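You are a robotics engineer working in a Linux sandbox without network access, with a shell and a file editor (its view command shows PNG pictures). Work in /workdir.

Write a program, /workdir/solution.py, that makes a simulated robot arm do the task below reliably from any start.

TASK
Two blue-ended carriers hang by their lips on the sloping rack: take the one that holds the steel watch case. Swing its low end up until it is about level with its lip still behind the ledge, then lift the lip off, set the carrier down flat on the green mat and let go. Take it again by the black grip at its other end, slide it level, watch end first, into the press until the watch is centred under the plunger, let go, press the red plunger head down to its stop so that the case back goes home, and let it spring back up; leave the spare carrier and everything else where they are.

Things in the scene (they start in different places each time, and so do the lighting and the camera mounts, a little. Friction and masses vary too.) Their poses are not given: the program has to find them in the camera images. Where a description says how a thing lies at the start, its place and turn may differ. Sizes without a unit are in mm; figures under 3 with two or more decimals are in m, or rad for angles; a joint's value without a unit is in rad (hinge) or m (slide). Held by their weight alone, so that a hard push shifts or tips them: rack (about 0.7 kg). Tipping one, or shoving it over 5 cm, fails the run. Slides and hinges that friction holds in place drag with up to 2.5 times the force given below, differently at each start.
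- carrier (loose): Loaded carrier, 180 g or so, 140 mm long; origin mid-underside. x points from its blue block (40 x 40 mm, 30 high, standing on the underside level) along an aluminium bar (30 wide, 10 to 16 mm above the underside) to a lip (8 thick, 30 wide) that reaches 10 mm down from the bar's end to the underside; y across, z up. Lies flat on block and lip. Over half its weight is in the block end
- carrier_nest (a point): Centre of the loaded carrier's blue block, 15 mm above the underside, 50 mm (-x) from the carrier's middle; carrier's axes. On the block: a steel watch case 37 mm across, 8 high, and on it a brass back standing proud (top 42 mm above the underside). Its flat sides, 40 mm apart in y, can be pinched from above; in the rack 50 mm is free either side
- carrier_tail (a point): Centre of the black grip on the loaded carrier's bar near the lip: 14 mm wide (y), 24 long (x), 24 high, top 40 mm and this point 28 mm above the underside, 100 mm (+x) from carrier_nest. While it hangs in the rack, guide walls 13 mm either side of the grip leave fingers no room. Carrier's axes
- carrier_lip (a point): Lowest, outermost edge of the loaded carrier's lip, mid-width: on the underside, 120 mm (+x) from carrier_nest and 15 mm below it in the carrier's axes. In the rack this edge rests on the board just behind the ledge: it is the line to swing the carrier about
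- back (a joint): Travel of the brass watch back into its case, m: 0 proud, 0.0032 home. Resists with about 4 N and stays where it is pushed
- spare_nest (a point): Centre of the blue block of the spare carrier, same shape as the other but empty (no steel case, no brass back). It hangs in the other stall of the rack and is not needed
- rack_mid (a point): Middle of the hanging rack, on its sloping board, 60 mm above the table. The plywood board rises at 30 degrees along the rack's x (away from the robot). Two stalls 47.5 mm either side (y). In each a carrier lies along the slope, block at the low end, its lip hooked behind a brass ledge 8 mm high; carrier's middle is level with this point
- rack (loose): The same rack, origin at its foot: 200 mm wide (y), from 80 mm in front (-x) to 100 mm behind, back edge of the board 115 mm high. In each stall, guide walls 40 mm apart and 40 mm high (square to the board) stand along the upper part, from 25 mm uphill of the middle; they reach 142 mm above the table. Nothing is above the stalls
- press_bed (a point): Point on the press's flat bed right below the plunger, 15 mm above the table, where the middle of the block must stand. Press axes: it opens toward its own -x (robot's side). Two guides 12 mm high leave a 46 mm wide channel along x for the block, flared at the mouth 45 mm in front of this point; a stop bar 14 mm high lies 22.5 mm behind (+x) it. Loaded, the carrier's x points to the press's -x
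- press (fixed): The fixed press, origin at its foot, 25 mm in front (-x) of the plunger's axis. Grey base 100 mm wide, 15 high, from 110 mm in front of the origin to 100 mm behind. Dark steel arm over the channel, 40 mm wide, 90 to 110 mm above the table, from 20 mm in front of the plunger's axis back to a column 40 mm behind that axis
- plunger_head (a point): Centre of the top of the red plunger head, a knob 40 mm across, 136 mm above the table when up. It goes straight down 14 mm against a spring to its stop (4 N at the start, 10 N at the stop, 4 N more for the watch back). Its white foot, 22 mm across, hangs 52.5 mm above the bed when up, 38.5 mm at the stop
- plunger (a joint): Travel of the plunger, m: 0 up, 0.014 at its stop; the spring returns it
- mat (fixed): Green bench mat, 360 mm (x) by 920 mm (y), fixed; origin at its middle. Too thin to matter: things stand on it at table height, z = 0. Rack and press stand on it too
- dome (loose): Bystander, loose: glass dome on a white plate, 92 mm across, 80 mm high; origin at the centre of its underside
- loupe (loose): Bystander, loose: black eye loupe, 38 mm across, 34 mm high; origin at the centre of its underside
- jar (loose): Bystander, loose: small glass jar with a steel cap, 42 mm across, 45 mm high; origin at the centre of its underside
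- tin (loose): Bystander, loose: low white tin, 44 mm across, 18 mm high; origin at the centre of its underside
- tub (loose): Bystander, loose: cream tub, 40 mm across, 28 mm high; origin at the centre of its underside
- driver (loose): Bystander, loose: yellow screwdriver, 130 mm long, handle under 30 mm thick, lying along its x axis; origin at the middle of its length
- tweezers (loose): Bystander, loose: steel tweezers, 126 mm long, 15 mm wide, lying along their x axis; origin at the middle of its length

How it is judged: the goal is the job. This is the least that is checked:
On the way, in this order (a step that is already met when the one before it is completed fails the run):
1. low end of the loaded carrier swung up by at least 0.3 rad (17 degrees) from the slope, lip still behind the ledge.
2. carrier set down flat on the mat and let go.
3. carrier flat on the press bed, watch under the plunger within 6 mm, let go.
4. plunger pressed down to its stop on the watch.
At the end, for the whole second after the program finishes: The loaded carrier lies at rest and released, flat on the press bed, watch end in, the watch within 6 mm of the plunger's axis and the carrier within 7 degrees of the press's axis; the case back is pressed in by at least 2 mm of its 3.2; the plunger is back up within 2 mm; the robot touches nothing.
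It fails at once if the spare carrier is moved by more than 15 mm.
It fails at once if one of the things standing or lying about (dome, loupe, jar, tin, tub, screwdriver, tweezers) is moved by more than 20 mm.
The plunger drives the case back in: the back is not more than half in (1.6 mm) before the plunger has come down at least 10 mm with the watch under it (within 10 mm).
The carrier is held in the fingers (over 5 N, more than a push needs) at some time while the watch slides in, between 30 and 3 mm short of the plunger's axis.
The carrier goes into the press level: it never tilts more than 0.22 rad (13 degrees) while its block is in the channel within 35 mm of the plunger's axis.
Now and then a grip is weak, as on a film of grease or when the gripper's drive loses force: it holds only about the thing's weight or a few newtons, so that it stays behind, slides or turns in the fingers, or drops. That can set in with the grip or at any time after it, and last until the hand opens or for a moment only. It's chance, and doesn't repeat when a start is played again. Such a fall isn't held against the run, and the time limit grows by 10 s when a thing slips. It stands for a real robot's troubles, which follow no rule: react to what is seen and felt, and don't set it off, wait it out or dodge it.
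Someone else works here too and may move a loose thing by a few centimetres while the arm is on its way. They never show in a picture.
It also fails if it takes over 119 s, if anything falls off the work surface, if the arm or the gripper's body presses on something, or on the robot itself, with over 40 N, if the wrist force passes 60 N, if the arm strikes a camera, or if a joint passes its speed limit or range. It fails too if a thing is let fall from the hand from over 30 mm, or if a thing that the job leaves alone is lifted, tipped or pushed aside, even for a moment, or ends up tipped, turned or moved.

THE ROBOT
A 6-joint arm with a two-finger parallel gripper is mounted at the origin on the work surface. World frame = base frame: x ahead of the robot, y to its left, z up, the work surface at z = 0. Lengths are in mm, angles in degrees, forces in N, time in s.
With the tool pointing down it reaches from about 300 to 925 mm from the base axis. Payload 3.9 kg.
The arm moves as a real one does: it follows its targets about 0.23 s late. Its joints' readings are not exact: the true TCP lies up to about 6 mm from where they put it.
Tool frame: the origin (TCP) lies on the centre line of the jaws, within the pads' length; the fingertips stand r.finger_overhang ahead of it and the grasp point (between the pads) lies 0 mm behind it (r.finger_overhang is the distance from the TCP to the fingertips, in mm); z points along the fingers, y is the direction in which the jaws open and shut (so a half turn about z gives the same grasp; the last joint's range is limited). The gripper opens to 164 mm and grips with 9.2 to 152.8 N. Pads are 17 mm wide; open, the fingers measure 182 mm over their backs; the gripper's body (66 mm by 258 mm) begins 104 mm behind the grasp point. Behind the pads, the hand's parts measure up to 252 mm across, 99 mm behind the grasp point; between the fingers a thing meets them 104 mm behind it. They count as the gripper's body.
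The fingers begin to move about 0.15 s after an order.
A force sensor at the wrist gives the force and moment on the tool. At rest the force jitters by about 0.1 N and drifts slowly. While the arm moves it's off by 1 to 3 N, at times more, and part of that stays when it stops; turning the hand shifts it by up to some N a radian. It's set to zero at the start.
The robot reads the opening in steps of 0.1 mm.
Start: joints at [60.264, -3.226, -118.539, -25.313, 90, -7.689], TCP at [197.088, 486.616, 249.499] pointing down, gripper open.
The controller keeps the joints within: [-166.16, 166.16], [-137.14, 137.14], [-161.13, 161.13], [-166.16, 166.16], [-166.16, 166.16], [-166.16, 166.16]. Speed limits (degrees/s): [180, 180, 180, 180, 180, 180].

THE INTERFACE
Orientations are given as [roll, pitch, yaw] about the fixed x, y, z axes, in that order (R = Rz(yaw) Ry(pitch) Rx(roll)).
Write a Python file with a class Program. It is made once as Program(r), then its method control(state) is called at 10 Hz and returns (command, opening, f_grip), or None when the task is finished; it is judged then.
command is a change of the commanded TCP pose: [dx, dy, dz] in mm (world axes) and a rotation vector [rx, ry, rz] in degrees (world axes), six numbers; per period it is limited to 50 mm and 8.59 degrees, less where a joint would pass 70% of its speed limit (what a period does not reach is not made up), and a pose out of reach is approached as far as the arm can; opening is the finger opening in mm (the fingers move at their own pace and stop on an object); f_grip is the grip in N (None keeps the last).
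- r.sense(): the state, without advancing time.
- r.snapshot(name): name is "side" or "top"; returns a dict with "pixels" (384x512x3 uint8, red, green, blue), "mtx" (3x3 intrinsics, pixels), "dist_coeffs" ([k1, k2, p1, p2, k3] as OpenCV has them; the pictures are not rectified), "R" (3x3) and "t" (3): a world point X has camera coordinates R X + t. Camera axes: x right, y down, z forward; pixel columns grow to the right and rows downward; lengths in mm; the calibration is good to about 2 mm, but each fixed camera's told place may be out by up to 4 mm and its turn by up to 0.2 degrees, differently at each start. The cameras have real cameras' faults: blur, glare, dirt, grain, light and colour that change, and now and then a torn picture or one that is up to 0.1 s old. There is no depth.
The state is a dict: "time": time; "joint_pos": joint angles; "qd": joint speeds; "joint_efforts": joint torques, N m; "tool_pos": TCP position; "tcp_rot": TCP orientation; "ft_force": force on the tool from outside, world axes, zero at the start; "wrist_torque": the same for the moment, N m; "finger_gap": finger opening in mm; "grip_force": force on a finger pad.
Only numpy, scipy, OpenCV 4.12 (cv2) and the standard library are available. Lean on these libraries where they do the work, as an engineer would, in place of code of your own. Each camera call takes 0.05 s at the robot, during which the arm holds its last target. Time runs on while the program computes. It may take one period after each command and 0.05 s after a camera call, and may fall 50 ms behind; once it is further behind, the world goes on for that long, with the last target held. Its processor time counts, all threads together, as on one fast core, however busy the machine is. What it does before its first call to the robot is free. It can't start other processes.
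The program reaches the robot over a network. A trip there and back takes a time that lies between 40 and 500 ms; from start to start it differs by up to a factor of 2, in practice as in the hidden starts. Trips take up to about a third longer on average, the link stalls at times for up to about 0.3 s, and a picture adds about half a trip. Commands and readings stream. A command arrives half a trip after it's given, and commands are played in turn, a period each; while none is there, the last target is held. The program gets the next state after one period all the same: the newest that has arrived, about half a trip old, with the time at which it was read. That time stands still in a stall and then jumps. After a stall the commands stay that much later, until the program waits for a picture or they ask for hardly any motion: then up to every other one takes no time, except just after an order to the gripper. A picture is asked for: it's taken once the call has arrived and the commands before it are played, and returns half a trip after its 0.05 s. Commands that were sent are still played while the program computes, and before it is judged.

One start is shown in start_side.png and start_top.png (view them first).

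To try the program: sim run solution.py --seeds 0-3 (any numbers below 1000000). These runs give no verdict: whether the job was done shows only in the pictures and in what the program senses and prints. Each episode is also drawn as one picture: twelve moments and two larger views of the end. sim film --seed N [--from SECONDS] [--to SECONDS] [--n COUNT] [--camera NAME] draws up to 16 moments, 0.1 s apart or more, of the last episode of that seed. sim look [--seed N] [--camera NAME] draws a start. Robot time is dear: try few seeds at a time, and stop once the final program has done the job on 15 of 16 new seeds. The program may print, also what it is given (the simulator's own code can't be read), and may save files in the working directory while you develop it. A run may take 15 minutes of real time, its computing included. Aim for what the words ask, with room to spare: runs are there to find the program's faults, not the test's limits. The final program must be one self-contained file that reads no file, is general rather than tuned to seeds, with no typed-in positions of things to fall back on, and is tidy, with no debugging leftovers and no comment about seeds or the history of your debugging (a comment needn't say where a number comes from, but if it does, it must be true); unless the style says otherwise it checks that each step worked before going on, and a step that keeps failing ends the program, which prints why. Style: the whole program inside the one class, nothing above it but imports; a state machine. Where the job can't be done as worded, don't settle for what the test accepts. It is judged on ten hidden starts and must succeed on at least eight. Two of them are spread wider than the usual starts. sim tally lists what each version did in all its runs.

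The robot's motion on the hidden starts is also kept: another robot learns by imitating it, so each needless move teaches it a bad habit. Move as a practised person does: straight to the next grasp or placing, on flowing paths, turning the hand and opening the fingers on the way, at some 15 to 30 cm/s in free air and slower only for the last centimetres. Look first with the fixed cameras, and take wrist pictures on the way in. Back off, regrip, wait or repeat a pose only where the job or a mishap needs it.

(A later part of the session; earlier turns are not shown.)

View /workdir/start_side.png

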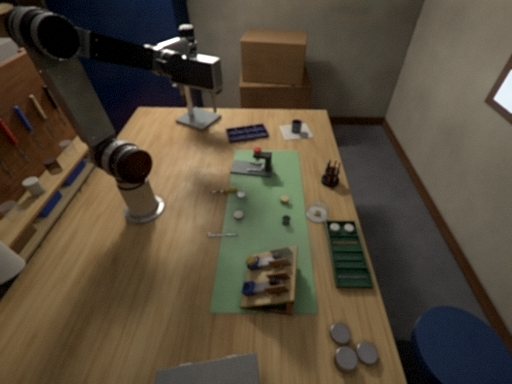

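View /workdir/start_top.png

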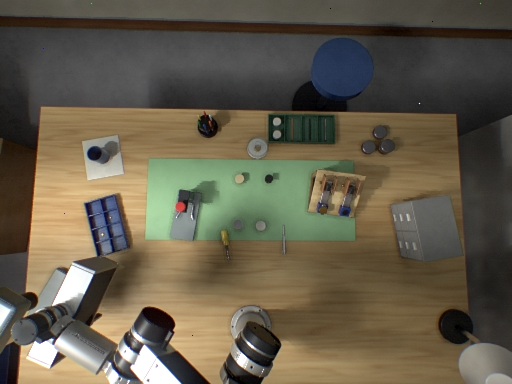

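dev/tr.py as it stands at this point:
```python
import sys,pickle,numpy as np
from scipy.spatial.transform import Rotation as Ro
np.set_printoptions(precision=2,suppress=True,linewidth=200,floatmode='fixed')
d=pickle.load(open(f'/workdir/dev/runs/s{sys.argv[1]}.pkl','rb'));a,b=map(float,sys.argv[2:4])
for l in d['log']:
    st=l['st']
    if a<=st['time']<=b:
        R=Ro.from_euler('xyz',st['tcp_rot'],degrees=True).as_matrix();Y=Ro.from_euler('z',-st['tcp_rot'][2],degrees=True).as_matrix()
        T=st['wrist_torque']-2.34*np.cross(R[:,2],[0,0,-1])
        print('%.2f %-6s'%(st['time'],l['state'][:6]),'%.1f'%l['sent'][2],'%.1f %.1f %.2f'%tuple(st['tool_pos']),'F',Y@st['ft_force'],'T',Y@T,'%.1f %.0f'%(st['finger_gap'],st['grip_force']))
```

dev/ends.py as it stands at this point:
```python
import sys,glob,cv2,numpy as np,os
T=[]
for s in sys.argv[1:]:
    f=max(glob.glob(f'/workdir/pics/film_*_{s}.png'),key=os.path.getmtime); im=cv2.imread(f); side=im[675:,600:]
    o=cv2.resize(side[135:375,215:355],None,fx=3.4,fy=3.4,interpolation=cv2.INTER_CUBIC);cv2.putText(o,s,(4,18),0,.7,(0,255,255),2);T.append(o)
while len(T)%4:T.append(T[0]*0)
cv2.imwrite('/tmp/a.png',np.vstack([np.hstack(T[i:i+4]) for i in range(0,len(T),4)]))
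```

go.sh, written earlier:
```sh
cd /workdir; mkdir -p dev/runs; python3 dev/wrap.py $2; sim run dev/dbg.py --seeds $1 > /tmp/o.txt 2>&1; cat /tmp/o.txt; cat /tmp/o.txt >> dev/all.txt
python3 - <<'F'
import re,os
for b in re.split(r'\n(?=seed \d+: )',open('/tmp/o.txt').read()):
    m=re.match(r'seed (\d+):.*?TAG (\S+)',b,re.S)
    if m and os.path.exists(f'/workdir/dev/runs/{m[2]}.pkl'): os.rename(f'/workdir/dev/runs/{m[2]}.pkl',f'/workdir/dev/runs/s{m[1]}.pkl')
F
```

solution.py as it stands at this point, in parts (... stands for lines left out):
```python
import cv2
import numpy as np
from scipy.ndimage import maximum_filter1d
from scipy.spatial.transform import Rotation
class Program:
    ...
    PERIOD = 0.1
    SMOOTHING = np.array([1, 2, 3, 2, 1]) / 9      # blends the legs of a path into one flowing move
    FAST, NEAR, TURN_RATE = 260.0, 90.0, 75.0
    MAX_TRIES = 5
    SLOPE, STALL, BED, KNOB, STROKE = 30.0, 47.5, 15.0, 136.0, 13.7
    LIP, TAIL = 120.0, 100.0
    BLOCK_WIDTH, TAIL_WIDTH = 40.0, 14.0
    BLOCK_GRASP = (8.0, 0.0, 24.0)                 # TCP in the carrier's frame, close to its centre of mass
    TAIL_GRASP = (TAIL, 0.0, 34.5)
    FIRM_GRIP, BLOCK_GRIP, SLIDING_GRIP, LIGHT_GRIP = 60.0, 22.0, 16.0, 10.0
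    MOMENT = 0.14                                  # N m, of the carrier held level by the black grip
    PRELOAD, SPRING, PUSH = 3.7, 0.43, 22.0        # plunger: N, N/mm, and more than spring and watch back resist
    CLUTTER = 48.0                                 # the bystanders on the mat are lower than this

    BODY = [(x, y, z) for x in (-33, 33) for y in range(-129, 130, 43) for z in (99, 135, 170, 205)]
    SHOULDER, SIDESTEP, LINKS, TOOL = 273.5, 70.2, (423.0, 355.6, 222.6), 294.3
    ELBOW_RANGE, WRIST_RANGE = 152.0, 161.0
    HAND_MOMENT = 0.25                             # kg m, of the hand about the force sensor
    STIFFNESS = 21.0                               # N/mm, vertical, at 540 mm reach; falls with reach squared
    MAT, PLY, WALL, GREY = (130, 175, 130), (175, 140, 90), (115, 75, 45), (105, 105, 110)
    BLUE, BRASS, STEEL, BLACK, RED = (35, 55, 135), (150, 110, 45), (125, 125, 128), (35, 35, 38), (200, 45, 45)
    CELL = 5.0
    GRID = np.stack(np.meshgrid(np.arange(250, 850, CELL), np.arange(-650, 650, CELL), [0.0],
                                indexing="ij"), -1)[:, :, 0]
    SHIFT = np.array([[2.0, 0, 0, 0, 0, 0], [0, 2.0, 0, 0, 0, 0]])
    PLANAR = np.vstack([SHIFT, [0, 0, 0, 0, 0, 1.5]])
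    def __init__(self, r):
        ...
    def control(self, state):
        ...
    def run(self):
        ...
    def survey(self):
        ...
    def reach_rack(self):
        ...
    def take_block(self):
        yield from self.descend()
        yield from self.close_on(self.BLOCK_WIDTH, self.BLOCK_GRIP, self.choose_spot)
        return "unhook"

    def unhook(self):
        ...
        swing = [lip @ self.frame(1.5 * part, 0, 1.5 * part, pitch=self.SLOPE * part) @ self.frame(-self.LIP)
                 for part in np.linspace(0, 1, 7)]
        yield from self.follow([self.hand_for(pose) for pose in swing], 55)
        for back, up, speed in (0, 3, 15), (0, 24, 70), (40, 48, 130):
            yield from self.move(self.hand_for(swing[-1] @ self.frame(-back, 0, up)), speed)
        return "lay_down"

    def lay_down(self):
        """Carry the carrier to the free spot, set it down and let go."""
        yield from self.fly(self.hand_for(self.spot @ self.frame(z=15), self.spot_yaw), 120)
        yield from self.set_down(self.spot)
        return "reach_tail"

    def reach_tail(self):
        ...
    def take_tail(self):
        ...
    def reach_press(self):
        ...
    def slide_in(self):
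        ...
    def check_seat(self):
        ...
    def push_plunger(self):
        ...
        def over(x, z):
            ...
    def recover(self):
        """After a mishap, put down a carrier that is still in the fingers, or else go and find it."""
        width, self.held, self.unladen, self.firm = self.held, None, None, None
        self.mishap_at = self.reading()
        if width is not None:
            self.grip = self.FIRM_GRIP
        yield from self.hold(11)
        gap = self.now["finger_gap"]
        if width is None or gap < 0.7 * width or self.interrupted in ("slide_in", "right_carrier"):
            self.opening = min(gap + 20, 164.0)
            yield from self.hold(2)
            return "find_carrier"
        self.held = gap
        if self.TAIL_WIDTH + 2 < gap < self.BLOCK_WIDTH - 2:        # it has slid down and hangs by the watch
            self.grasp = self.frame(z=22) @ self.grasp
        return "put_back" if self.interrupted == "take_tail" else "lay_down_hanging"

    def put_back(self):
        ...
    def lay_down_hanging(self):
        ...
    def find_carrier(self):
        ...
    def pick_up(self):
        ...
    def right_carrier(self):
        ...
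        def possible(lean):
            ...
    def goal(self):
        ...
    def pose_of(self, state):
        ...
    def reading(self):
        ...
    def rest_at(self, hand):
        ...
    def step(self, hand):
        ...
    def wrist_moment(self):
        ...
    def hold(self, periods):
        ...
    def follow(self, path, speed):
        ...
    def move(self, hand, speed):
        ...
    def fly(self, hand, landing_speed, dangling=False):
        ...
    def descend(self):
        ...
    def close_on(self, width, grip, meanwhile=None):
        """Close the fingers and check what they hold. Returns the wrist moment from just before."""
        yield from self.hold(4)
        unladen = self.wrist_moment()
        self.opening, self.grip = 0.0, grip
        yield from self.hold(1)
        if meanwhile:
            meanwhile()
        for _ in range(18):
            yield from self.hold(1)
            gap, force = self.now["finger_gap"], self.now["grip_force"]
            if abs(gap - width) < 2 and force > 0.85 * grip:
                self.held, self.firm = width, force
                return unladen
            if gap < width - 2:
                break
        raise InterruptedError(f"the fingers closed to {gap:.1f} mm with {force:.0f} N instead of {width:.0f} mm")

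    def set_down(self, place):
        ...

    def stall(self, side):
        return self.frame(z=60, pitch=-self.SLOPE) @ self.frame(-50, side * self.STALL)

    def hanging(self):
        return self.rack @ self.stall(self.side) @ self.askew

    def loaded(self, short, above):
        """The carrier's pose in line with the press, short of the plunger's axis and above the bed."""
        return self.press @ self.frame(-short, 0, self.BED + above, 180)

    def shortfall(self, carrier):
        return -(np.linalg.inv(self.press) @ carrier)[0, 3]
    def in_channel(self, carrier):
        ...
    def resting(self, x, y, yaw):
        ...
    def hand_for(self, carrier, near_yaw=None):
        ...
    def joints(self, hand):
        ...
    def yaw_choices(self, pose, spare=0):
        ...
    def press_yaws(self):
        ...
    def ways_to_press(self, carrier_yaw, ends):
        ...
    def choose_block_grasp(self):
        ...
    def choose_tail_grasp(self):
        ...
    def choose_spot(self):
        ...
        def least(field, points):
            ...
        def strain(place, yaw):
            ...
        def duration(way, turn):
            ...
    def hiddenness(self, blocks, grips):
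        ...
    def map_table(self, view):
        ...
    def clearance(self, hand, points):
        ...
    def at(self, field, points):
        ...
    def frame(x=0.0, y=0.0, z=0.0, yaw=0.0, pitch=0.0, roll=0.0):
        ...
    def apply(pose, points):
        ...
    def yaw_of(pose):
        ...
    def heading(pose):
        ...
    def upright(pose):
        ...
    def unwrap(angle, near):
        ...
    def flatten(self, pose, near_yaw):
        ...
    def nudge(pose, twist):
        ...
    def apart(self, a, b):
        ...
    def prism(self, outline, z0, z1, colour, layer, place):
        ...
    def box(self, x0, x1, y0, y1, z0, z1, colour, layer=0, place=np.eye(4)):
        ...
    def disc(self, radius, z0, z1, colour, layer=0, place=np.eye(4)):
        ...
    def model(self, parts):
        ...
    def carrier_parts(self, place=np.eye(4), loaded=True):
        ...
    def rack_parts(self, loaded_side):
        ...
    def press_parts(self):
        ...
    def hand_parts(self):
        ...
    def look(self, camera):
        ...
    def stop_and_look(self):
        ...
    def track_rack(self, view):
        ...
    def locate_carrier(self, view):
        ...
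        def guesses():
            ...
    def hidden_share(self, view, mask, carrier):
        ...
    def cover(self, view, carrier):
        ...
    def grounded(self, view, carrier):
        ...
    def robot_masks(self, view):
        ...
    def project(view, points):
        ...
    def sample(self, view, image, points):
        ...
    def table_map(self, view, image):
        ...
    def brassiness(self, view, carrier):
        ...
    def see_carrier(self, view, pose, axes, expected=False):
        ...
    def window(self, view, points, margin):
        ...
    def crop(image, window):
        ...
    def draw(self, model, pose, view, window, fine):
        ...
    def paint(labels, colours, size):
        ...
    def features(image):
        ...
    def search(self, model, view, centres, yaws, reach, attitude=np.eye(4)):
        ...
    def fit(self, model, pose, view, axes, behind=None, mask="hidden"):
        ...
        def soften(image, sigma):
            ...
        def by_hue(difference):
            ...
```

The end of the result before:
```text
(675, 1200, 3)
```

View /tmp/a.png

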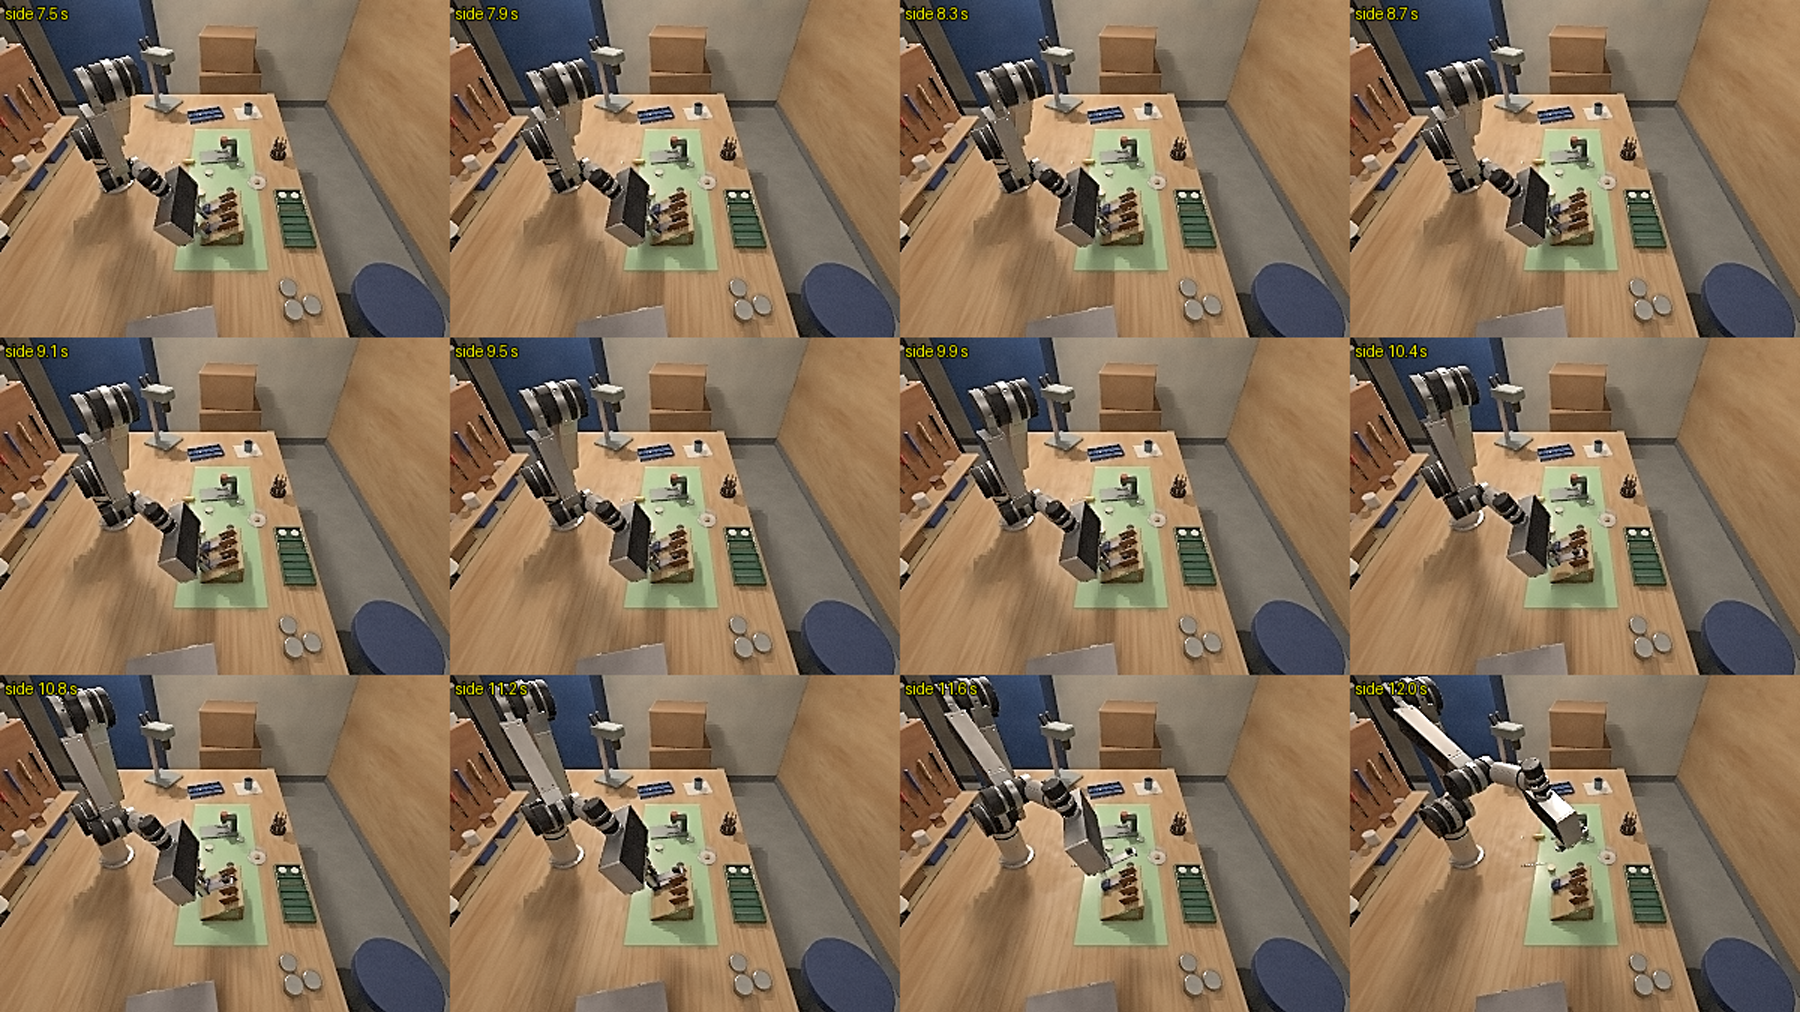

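```bash
cd /workdir && python3 - <<'E'
s=open('solution.py').read()
def rep(a,b,n=1):
    global s
    assert s.count(a)==n,(a,s.count(a))
    s=s.replace(a,b)
a=s.index('        return "unhook"');b=s.index('    def lay_down(self)')
s=s[:a]+'''        return "swing_up"

    def swing_up(self):
        """Swing the block up about the lip until the carrier is level."""
        yield from self.follow([self.hand_for(pose) for pose in self.swing()], 55)
        return "lift_off"

    def lift_off(self):
        """Lift the lip off the ledge and draw it out from between the guide walls."""
        level = self.swing()[-1]
        for back, up, speed in (0, 3, 15), (0, 24, 70), (40, 48, 130):
            yield from self.move(self.hand_for(level @ self.frame(-back, 0, up)), speed)
        return "lay_down"

'''+s[b:]
rep('''        return "put_back" if self.interrupted == "take_tail" else "lay_down_hanging"

''','''        if self.interrupted in ("take_block", "swing_up", "hang_back"):
            return "hang_back"
        return "put_back" if self.interrupted == "take_tail" else "lay_down_hanging"

    def hang_back(self):
        """Swing the carrier back down onto the rack, for a new grip."""
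        self.grip = self.LIGHT_GRIP
        down, *raised = (self.hand_for(pose) for pose in self.swing())
        yield from self.follow([hand for hand in raised[::-1] if hand[2] < self.goal[2]] + [down], 45)
        self.opening, self.held = 76.0, None
        yield from self.hold(4)
        return "reach_rack"

''')
rep('''    def loaded(self, short, above):''','''    def swing(self):
        """The hanging carrier's poses as it turns about its lip, from the slope to level."""
        lip = self.carrier @ self.frame(self.LIP)
        return [lip @ self.frame(1.5 * part, 0, 1.5 * part, pitch=self.SLOPE * part) @ self.frame(-self.LIP)
                for part in np.linspace(0, 1, 7)]

    def loaded(self, short, above):''')
rep('''            if gap < width - 2:
                break
''','''            if gap < width - 2:
                break
        if abs(gap - width) < 2:
            self.held = width
''')
open('solution.py','w').write(s)
E
cat > dev/inj.py <<'E'

Logged=Program
class Program(Logged):
    n=0;phase=0
    def control(s,st):
        out=super().control(st)
        if out is None: return None
        if s.tag=='2.788':
            if s.state=='swing_up' and s.phase==0:
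                s.n+=1
                if s.n in(1,2): return out[0],40.1,9.2
            if s.state=='recover': s.phase=2
        if s.tag=='2.420':
            if s.phase==0 and s.state=='take_tail' and s.opening==0: s.phase=1
            if s.phase==1:
                if s.opening>0: s.phase=2
                else: return out[0],out[1],9.2
        return out
E
bash dev/go.sh 3,4 dev/inj.py | grep -v -e TAG -e printed; sim tally | tail -2; python3 dev/tr.py 3 8 14 | awk 'NR%2'
```

```text
seed 3: ran (46.45 s, 0.82 s of it while the program computed)
  peaks (forces smoothed over 0.04 s; joint_speed as a share of its limit): {'wrist_N': 34.8, 'joint_speed': 0.35}
    0.0 reach_rack [197.6 483.5 248.4  67.7   0. ]
    4.8 take_block [ 378.7 -202.6   99.4    2.3   -5. ]
    7.8 swing_up [ 419.7 -199.3   60.4    2.3   -4.7]
    8.3 s, swing_up: the grip has weakened
    8.3 recover [ 415.7 -199.4   81.2    2.3    5.6]
    9.4 hang_back [ 415.  -199.5   86.9    2.3    8.4]
    10.5 reach_rack [ 419.9 -199.3   61.6    2.3   -5. ]
    11.7 take_block [ 381.4 -202.5   99.3    2.3   -5. ]
    14.6 swing_up [ 419.7 -199.3   60.4    2.3   -4.7]
    14.8 s, swing_up: the grip has weakened
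    14.8 recover [ 418.5 -199.3   65.2    2.3   -2.3]
    15.9 hang_back [ 417.3 -199.4   70.3    2.3    0.3]
    16.6 reach_rack [ 419.9 -199.3   61.6    2.3   -5. ]
    18.0 take_block [ 381.2 -200.8   99.3    2.3   -5. ]
    20.8 swing_up [ 419.7 -199.3   60.4    2.3   -4.7]
    21.9 lift_off [ 416.5 -199.4  115.     2.3   22. ]
    22.8 lay_down [ 389.2 -199.6  163.4    2.6   25. ]
    26.0 reach_tail [521.1  17.9  24.5  82.3  25. ]
    27.5 take_tail [534.5 106.9  64.5  82.3   0. ]
    31.3 reach_press [533.4 110.2  84.4  83.1   0. ]
    34.1 slide_in [503.9 246.4  66.  168.4   0. ]
    37.5 check_seat [570.7 232.3  49.3 168.4   0. ]
    38.5 push_plunger [571.2 232.2  72.5 168.4   0. ]
    Done: the case back is pressed home.
    44.6 done [667.7 211.9 182.  168.4   0. ]
    PEAK {'reach_rack': 2, 'take_block': 2, 'swing_up': 8, 'recover': 9, 'hang_back': 3, 'lift_off': 3, 'lay_down': 8, 'reach_tail': 21, 'take_tail': 5, 'reach_press': 3, 'slide_in': 7, 'check_seat': 9, 'push_plunger': 34, 'done': 4}
    WM [16, 16, 15, 15, 15, 14, 14, 14, 14, 14, 14, 14, 13, 12, 12, 12, 13, 13, 14, 14, 14, 14]
seed 4: ran (45.03 s, 0.78 s of it while the program computed)
  peaks (forces smoothed over 0.04 s; joint_speed as a share of its limit): {'wrist_N': 35.12, 'joint_speed': 0.44}
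    0.0 reach_rack [198.9 484.4 248.2  67.5  -0.1]
    4.0 take_block [552.8 155.1  99.4 -12.8 -30. ]
    7.4 swing_up [594.1 146.6  60.4 -12.8 -29.7]
    8.4 lift_off [590.9 147.3 115.  -12.8  -3. ]
    9.4 lay_down [563.9 152.6 163.1 -13.3   0. ]
    12.9 reach_tail [ 588.2   -7.8   23.9 -102.8    0. ]
    16.3 take_tail [ 567.6 -100.4   64.5   77.2    0. ]
    19.9 s, take_tail: the fingers closed to 13.9 mm with 9 N instead of 14 mm
    19.9 recover [ 568.1 -100.2   34.5   77.2    0. ]
    21.0 put_back [ 568.1 -100.2   34.9   77.2    0. ]
    23.4 reach_tail [ 568.1 -100.2   33.5   77.2    0. ]
    24.4 take_tail [568.2 -98.6  64.5  77.2   0. ]
    28.7 reach_press [ 567.7 -100.6   86.5   76.4    0. ]
    31.8 slide_in [ 447.6 -182.    66.   -11.6    0. ]
    35.8 check_seat [ 515.5 -196.7   48.3  -11.6    0. ]
    37.1 push_plunger [ 515.9 -196.8   71.5  -11.6    0. ]
    Done: the case back is pressed home.
    43.2 done [ 611.4 -217.6  182.   -11.6    0. ]
    PEAK {'reach_rack': 2, 'take_block': 1, 'swing_up': 4, 'lift_off': 2, 'lay_down': 9, 'reach_tail': 20, 'take_tail': 5, 'recover': 5, 'put_back': 14, 'reach_press': 2, 'slide_in': 8, 'check_seat': 10, 'push_plunger': 35, 'done': 6}
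    WM [12, 12, 13, 12, 12, 12, 12, 12, 12, 13, 13, 13, 13, 13, 13, 13, 13, 13, 12, 12, 11, 11, 12]
seed 3 drawn, picture: /workdir/pics/film_64_3.png
seed 4 drawn, picture: /workdir/pics/film_64_4.png
2 run
version 13, dev/dbg.py: 2 runs, on seeds 3-4; peak wrist force 35 N, highest fall 1 mm, largest shift of a thing to be left alone 0 mm
The program as it stands hasn't run.
8.03 swing_ 65.9 421.6 -197.2 60.37 F [-4.60  1.89  5.03] T [0.69 1.03 0.06] 40.0 22
8.22 swing_ 76.3 421.6 -197.2 60.36 F [-4.92  2.14  5.36] T [0.73 1.11 0.06] 40.0 22
8.43 recove 85.0 421.6 -197.2 60.37 F [-4.33  1.44  3.48] T [0.58 0.96 0.12] 40.1 9
8.56 recove 87.5 421.6 -197.1 60.44 F [ 0.76 -0.58 -2.08] T [-0.06 -0.23 -0.04] 40.0 22
8.82 recove 87.5 420.1 -197.1 65.41 F [-1.59  0.22 -1.69] T [0.10 0.17 0.06] 40.0 22
9.06 recove 87.5 418.3 -197.6 76.06 F [-3.02  0.62  0.34] T [0.05 0.50 0.04] 39.6 60
9.26 recove 87.5 417.2 -197.6 83.78 F [-1.91 -0.88 -0.43] T [-0.17  0.21 -0.05] 39.6 60
9.37 hang_b 86.9 417.0 -197.5 85.96 F [-1.00 -0.73 -1.43] T [-0.16  0.00 -0.04] 39.6 60
9.62 hang_b 82.3 416.7 -197.2 87.52 F [-0.19 -0.46 -2.10] T [-0.05 -0.09 -0.02] 39.6 60
9.84 hang_b 73.5 416.7 -197.2 87.77 F [-0.22 -0.37 -2.45] T [-0.02 -0.06  0.01] 39.6 60
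10.03 hang_b 64.8 416.7 -197.3 87.86 F [-0.41 -0.23 -2.35] T [-0.01 -0.02  0.00] 40.0 10
10.26 hang_b 60.3 417.9 -197.5 87.66 F [ 0.43 -1.06 -1.96] T [-0.03 -0.12 -0.00] 40.0 10
10.46 reach_ 61.6 418.4 -197.5 82.08 F [-1.33 -0.49 -2.04] T [-0.00 -0.02  0.02] 40.0 10
10.63 reach_ 77.6 419.7 -197.7 74.60 F [-0.71 -0.60 -2.41] T [ 0.01 -0.01  0.02] 40.0 10
10.85 reach_ 103.3 421.5 -197.8 66.16 F [ 0.01  0.15 -0.78] T [-0.02 -0.00 -0.00] 58.6 0
10.99 reach_ 111.1 422.0 -197.6 62.95 F [-0.08 -0.46 -0.63] T [-0.03  0.01 -0.00] 74.4 0
11.20 reach_ 103.4 422.0 -197.3 62.92 F [-0.02  0.10 -1.19] T [-0.02  0.02  0.00] 76.0 0
11.42 reach_ 99.9 420.7 -196.7 76.27 F [ 0.43 -0.33 -0.96] T [-0.02 -0.03  0.01] 76.0 0
11.62 reach_ 99.9 415.7 -197.2 97.91 F [ 0.67  0.03 -0.10] T [-0.01 -0.05 -0.00] 76.0 0
12.56 take_b 97.6 381.3 -198.8 100.55 F [ 0.03 -0.41 -0.38] T [-0.03 -0.01 -0.01] 76.0 0
12.82 take_b 89.3 381.2 -198.7 100.44 F [-0.00 -0.45 -0.44] T [-0.03 -0.01 -0.01] 76.0 0
12.97 take_b 77.2 381.2 -198.7 100.41 F [-0.11 -0.38 -0.55] T [-0.04 -0.00  0.01] 76.0 0
13.21 take_b 65.6 381.4 -198.7 99.62 F [-0.45 -0.34 -0.16] T [-0.05  0.01 -0.01] 76.0 0
13.46 take_b 60.3 389.5 -197.6 94.29 F [ 0.59 -0.42 -0.17] T [-0.03 -0.04 -0.01] 76.0 0
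13.67 take_b 59.8 399.2 -196.9 87.31 F [-0.28 -0.66  0.05] T [-0.03  0.01 -0.02] 76.0 0
13.87 take_b 59.8 409.7 -196.1 76.53 F [-0.27 -0.96 -0.43] T [-0.02 -0.03 -0.00] 76.0 0
```

```bash
cd /workdir && python3 dev/tr.py 3 14.2 16.2; python3 dev/tr.py 3 20.4 22; python3 - <<'E'
import pickle,numpy as np
for s in list(range(100,108))+[0,1,2,3,4,5,6,7]:
    L=pickle.load(open(f'/workdir/dev/runs/s{s}.pkl','rb'))['log']
    for i in range(1,len(L)):
        if L[i]['state'] in('unhook','swing_up') and L[i-1]['state']=='take_block': print(s,[round(L[k]['st']['grip_force'],1) for k in range(i-1,i+8)])
E
```

```text
14.25 take_b 59.8 419.5 -195.5 62.00 F [-0.08 -0.23 -0.74] T [-0.03 -0.03 -0.01] 76.0 0
14.36 take_b 59.8 420.1 -195.5 61.00 F [ 0.00 -0.40 -0.56] T [-0.03 -0.01  0.00] 71.9 0
14.46 take_b 59.8 420.4 -195.5 60.63 F [-0.02 -0.42 -0.47] T [-0.03 -0.02 -0.01] 58.7 0
14.55 take_b 59.8 420.5 -195.5 60.47 F [-0.18 -0.45 -0.48] T [-0.02 -0.01  0.01] 45.2 0
14.62 swing_ 60.4 420.5 -195.5 60.41 F [-3.60  1.16  3.84] T [0.46 0.79 0.07] 39.8 22
14.72 swing_ 62.2 420.5 -195.6 60.44 F [-4.51  1.79  4.98] T [0.60 0.97 0.08] 39.8 22
14.84 recove 65.2 420.5 -195.6 60.40 F [-1.16 -0.21  0.99] T [0.09 0.15 0.00] 39.8 16
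14.93 recove 68.3 420.6 -195.6 60.38 F [-0.66 -0.25  1.21] T [ 0.09  0.05 -0.00] 39.8 16
14.93 recove 70.1 420.6 -195.6 60.38 F [-0.66 -0.25  1.21] T [ 0.09  0.05 -0.00] 39.8 16
15.17 recove 70.7 420.6 -195.6 60.36 F [-1.75 -0.44  0.45] T [-0.03  0.33 -0.00] 39.8 16
15.23 recove 70.7 420.6 -195.6 60.27 F [-0.63 -1.27  0.42] T [-0.17  0.01 -0.03] 39.8 16
15.32 recove 70.7 420.6 -195.4 60.32 F [ 0.61 -0.88 -1.11] T [-0.16 -0.25 -0.02] 39.8 16
15.41 recove 70.7 420.5 -195.3 60.42 F [ 0.68 -0.66 -1.71] T [-0.12 -0.22 -0.03] 39.8 16
15.54 recove 70.7 420.0 -195.3 60.99 F [ 0.20 -0.67 -2.37] T [-0.08 -0.03 -0.01] 39.8 16
15.65 recove 70.7 419.6 -195.3 62.63 F [ 0.68 -0.04 -1.60] T [-0.03 -0.01 -0.01] 39.8 16
15.75 recove 70.7 419.0 -195.4 64.85 F [ 0.11 -0.44 -2.31] T [-0.01  0.06  0.01] 39.5 60
15.83 recove 70.7 418.6 -195.4 66.85 F [-0.14 -0.51 -2.44] T [-0.03  0.07  0.00] 39.5 60
15.91 hang_b 70.3 418.3 -195.4 68.46 F [ 0.03 -0.47 -2.46] T [-0.03  0.03 -0.00] 39.5 60
16.01 hang_b 69.1 418.0 -195.4 69.82 F [ 0.19 -0.68 -2.50] T [-0.03  0.01  0.01] 39.5 60
16.11 hang_b 66.7 417.8 -195.4 70.54 F [-0.09 -0.47 -3.10] T [-0.02  0.01 -0.00] 39.5 60
20.44 take_b 59.8 419.2 -195.5 60.98 F [-0.35 -0.25 -0.60] T [-0.03 -0.01 -0.01] 71.9 0
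20.54 take_b 59.8 419.5 -195.5 60.62 F [-0.04 -0.28 -0.47] T [-0.03 -0.01  0.01] 58.7 0
20.64 take_b 59.8 419.6 -195.5 60.47 F [-0.17 -0.23 -0.53] T [-0.03  0.00  0.01] 43.9 0
20.75 swing_ 60.4 419.7 -195.6 60.45 F [-4.69  2.12  5.41] T [0.68 1.05 0.10] 39.8 22
20.87 swing_ 62.2 419.7 -195.6 60.44 F [-4.88  2.66  6.21] T [0.81 1.12 0.09] 39.8 22
20.98 swing_ 65.9 419.7 -195.6 60.45 F [-4.22  2.34  5.40] T [0.73 0.92 0.09] 39.8 22
21.07 swing_ 70.8 419.7 -195.6 60.42 F [-4.82  2.11  5.90] T [0.69 1.08 0.07] 39.8 22
21.19 swing_ 76.3 419.7 -195.6 60.44 F [-4.82  2.26  5.83] T [0.70 1.10 0.06] 39.8 22
21.23 swing_ 81.9 419.7 -195.6 60.45 F [-4.80  2.16  5.87] T [0.69 1.10 0.07] 39.8 22
21.32 swing_ 87.5 419.7 -195.6 60.43 F [-4.44  2.08  5.11] T [0.68 0.99 0.07] 39.8 22
21.43 swing_ 93.1 419.7 -195.6 60.51 F [ 0.80 -0.58 -1.46] T [-0.16 -0.34 -0.05] 39.8 22
21.56 swing_ 98.7 419.2 -195.5 61.88 F [-0.22 -0.20 -0.68] T [-0.07 -0.21 -0.01] 39.8 22
21.69 swing_ 104.3 418.4 -195.6 64.97 F [-1.36  0.39  0.15] T [0.08 0.08 0.05] 39.8 22
21.79 swing_ 109.9 417.5 -195.6 68.43 F [-2.21  0.46 -0.25] T [0.14 0.31 0.08] 39.8 22
21.89 lift_o 115.0 416.7 -195.8 72.96 F [-2.27  0.09 -0.66] T [0.08 0.36 0.03] 39.8 22
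21.99 lift_o 119.2 416.1 -196.0 78.10 F [-2.86  0.41 -1.13] T [0.04 0.40 0.01] 39.8 22
100 [2.2, 21.9, 22.1, 22.0, 22.0, 22.0, 22.0, 22.0, 22.0]
101 [0.0, 21.9, 21.9, 21.9, 22.0, 22.0, 21.9, 21.9, 21.9]
102 [0.0, 21.8, 21.8, 22.0, 22.0, 22.0, 22.0, 22.0, 22.0]
103 [0.0, 21.9, 21.9, 21.9, 21.9, 21.9, 21.9, 21.9, 21.9]
104 [0.0, 21.9, 21.9, 21.9, 21.9, 21.9, 21.9, 21.9, 21.9]
105 [0.0, 21.9, 21.9, 21.9, 21.9, 21.9, 21.9, 21.9, 21.8]
106 [0.3, 21.7, 21.5, 22.0, 22.0, 22.0, 22.0, 22.0, 22.0]
106 [0.0, 22.5, 21.0, 21.0, 21.0, 21.0, 21.0, 21.2, 21.0]
107 [0.0, 21.9, 21.9, 21.9, 21.9, 21.9, 21.9, 21.9, 21.9]
0 [0.0, 17.9, 17.9, 17.9, 17.9, 17.9, 17.9, 17.9, 17.9]
1 [0.0, 22.0, 22.0, 22.0, 22.0, 22.0, 22.0, 22.0, 22.0]
2 [0.0, 17.8, 17.8, 18.1, 18.0, 18.0, 18.0, 18.0, 18.0]
3 [0.2, 21.9, 21.9, 21.9, 21.9, 21.9, 9.2, 9.2, 9.2]
3 [0.0, 22.0, 22.0, 16.1, 15.6, 15.6, 15.6, 15.6, 15.6]
3 [0.0, 22.0, 22.0, 22.0, 22.0, 22.0, 22.0, 22.0, 22.0]
4 [0.0, 21.8, 21.8, 21.8, 21.8, 21.8, 21.8, 21.8, 21.8]
5 [0.0, 17.9, 17.9, 17.9, 17.9, 17.9, 17.9, 17.9, 17.9]
6 [0.0, 21.8, 21.8, 21.8, 21.8, 21.8, 21.8, 21.8, 21.8]
7 [0.0, 21.9, 22.0, 22.0, 22.0, 22.0, 22.0, 22.0, 22.0]
```

```bash
cd /workdir && python3 - <<'E'
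s=open('solution.py').read()
def rep(a,b,n=1):
    global s
    assert s.count(a)==n,(a,s.count(a))
    s=s.replace(a,b)
rep('''        self.opening, self.held = 76.0, None
        yield from self.hold(4)
''','''        yield from self.hold(4)
        self.opening, self.held = 76.0, None
        yield from self.hold(2)
''')
rep("# the bystanders on the mat are lower than this","# height allowed for bystanders; only the dome is higher")
open('solution.py','w').write(s)
E
awk 'length>120' solution.py; python3 -m pyflakes solution.py; grep -n -i -E "seed|debug|todo|open\(" solution.py; md5sum solution.py; sim run solution.py --seeds 400-403 | grep -v -e printed -e drawn; sim tally | tail -1
```

```bash
cd /workdir && sim run solution.py --seeds 404-407 | grep -v -e printed -e drawn; sim tally | tail -1; python3 dev/ends.py 400 401 402 403 404 405 406 407
```

View /tmp/a.png

```text
13507e7b1c86779434e38a22f239ce4a  solution.py
seed 400: ran (36.26 s, 0.86 s of it while the program computed)
  peaks (forces smoothed over 0.04 s; joint_speed as a share of its limit): {'wrist_N': 34.56, 'joint_speed': 0.29}
    Done: the case back is pressed home.
seed 401: ran (34.13 s, 0.62 s of it while the program computed)
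  peaks (forces smoothed over 0.04 s; joint_speed as a share of its limit): {'wrist_N': 34.46, 'joint_speed': 0.38}
    Done: the case back is pressed home.
seed 402: ran (34.66 s, 0.67 s of it while the program computed)
  peaks (forces smoothed over 0.04 s; joint_speed as a share of its limit): {'wrist_N': 32.27, 'joint_speed': 0.36}
    Done: the case back is pressed home.
seed 403: ran (33.41 s, 0.83 s of it while the program computed)
  peaks (forces smoothed over 0.04 s; joint_speed as a share of its limit): {'wrist_N': 33.97, 'joint_speed': 0.36}
    Done: the case back is pressed home.
4 run
version 14, solution.py as it stands: 4 runs, on seeds 400-403; peak wrist force 35 N, highest fall 0 mm, largest shift of a thing to be left alone 0 mm
```

```text
seed 404: ran (31.51 s, 0.72 s of it while the program computed)
  peaks (forces smoothed over 0.04 s; joint_speed as a share of its limit): {'wrist_N': 32.58, 'joint_speed': 0.4}
    Done: the case back is pressed home.
seed 405: ran (35.42 s, 0.71 s of it while the program computed)
  peaks (forces smoothed over 0.04 s; joint_speed as a share of its limit): {'wrist_N': 33.41, 'joint_speed': 0.29}
    Done: the case back is pressed home.
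seed 406: ran (33.57 s, 0.79 s of it while the program computed)
  peaks (forces smoothed over 0.04 s; joint_speed as a share of its limit): {'wrist_N': 34.84, 'joint_speed': 0.41}
    Done: the case back is pressed home.
seed 407: ran (36.0 s, 0.72 s of it while the program computed)
  peaks (forces smoothed over 0.04 s; joint_speed as a share of its limit): {'wrist_N': 32.64, 'joint_speed': 0.39}
    Done: the case back is pressed home.
4 run
version 14, solution.py as it stands: 8 runs, on seeds 400-407; peak wrist force 35 N, highest fall 0 mm, largest shift of a thing to be left alone 1 mm
```

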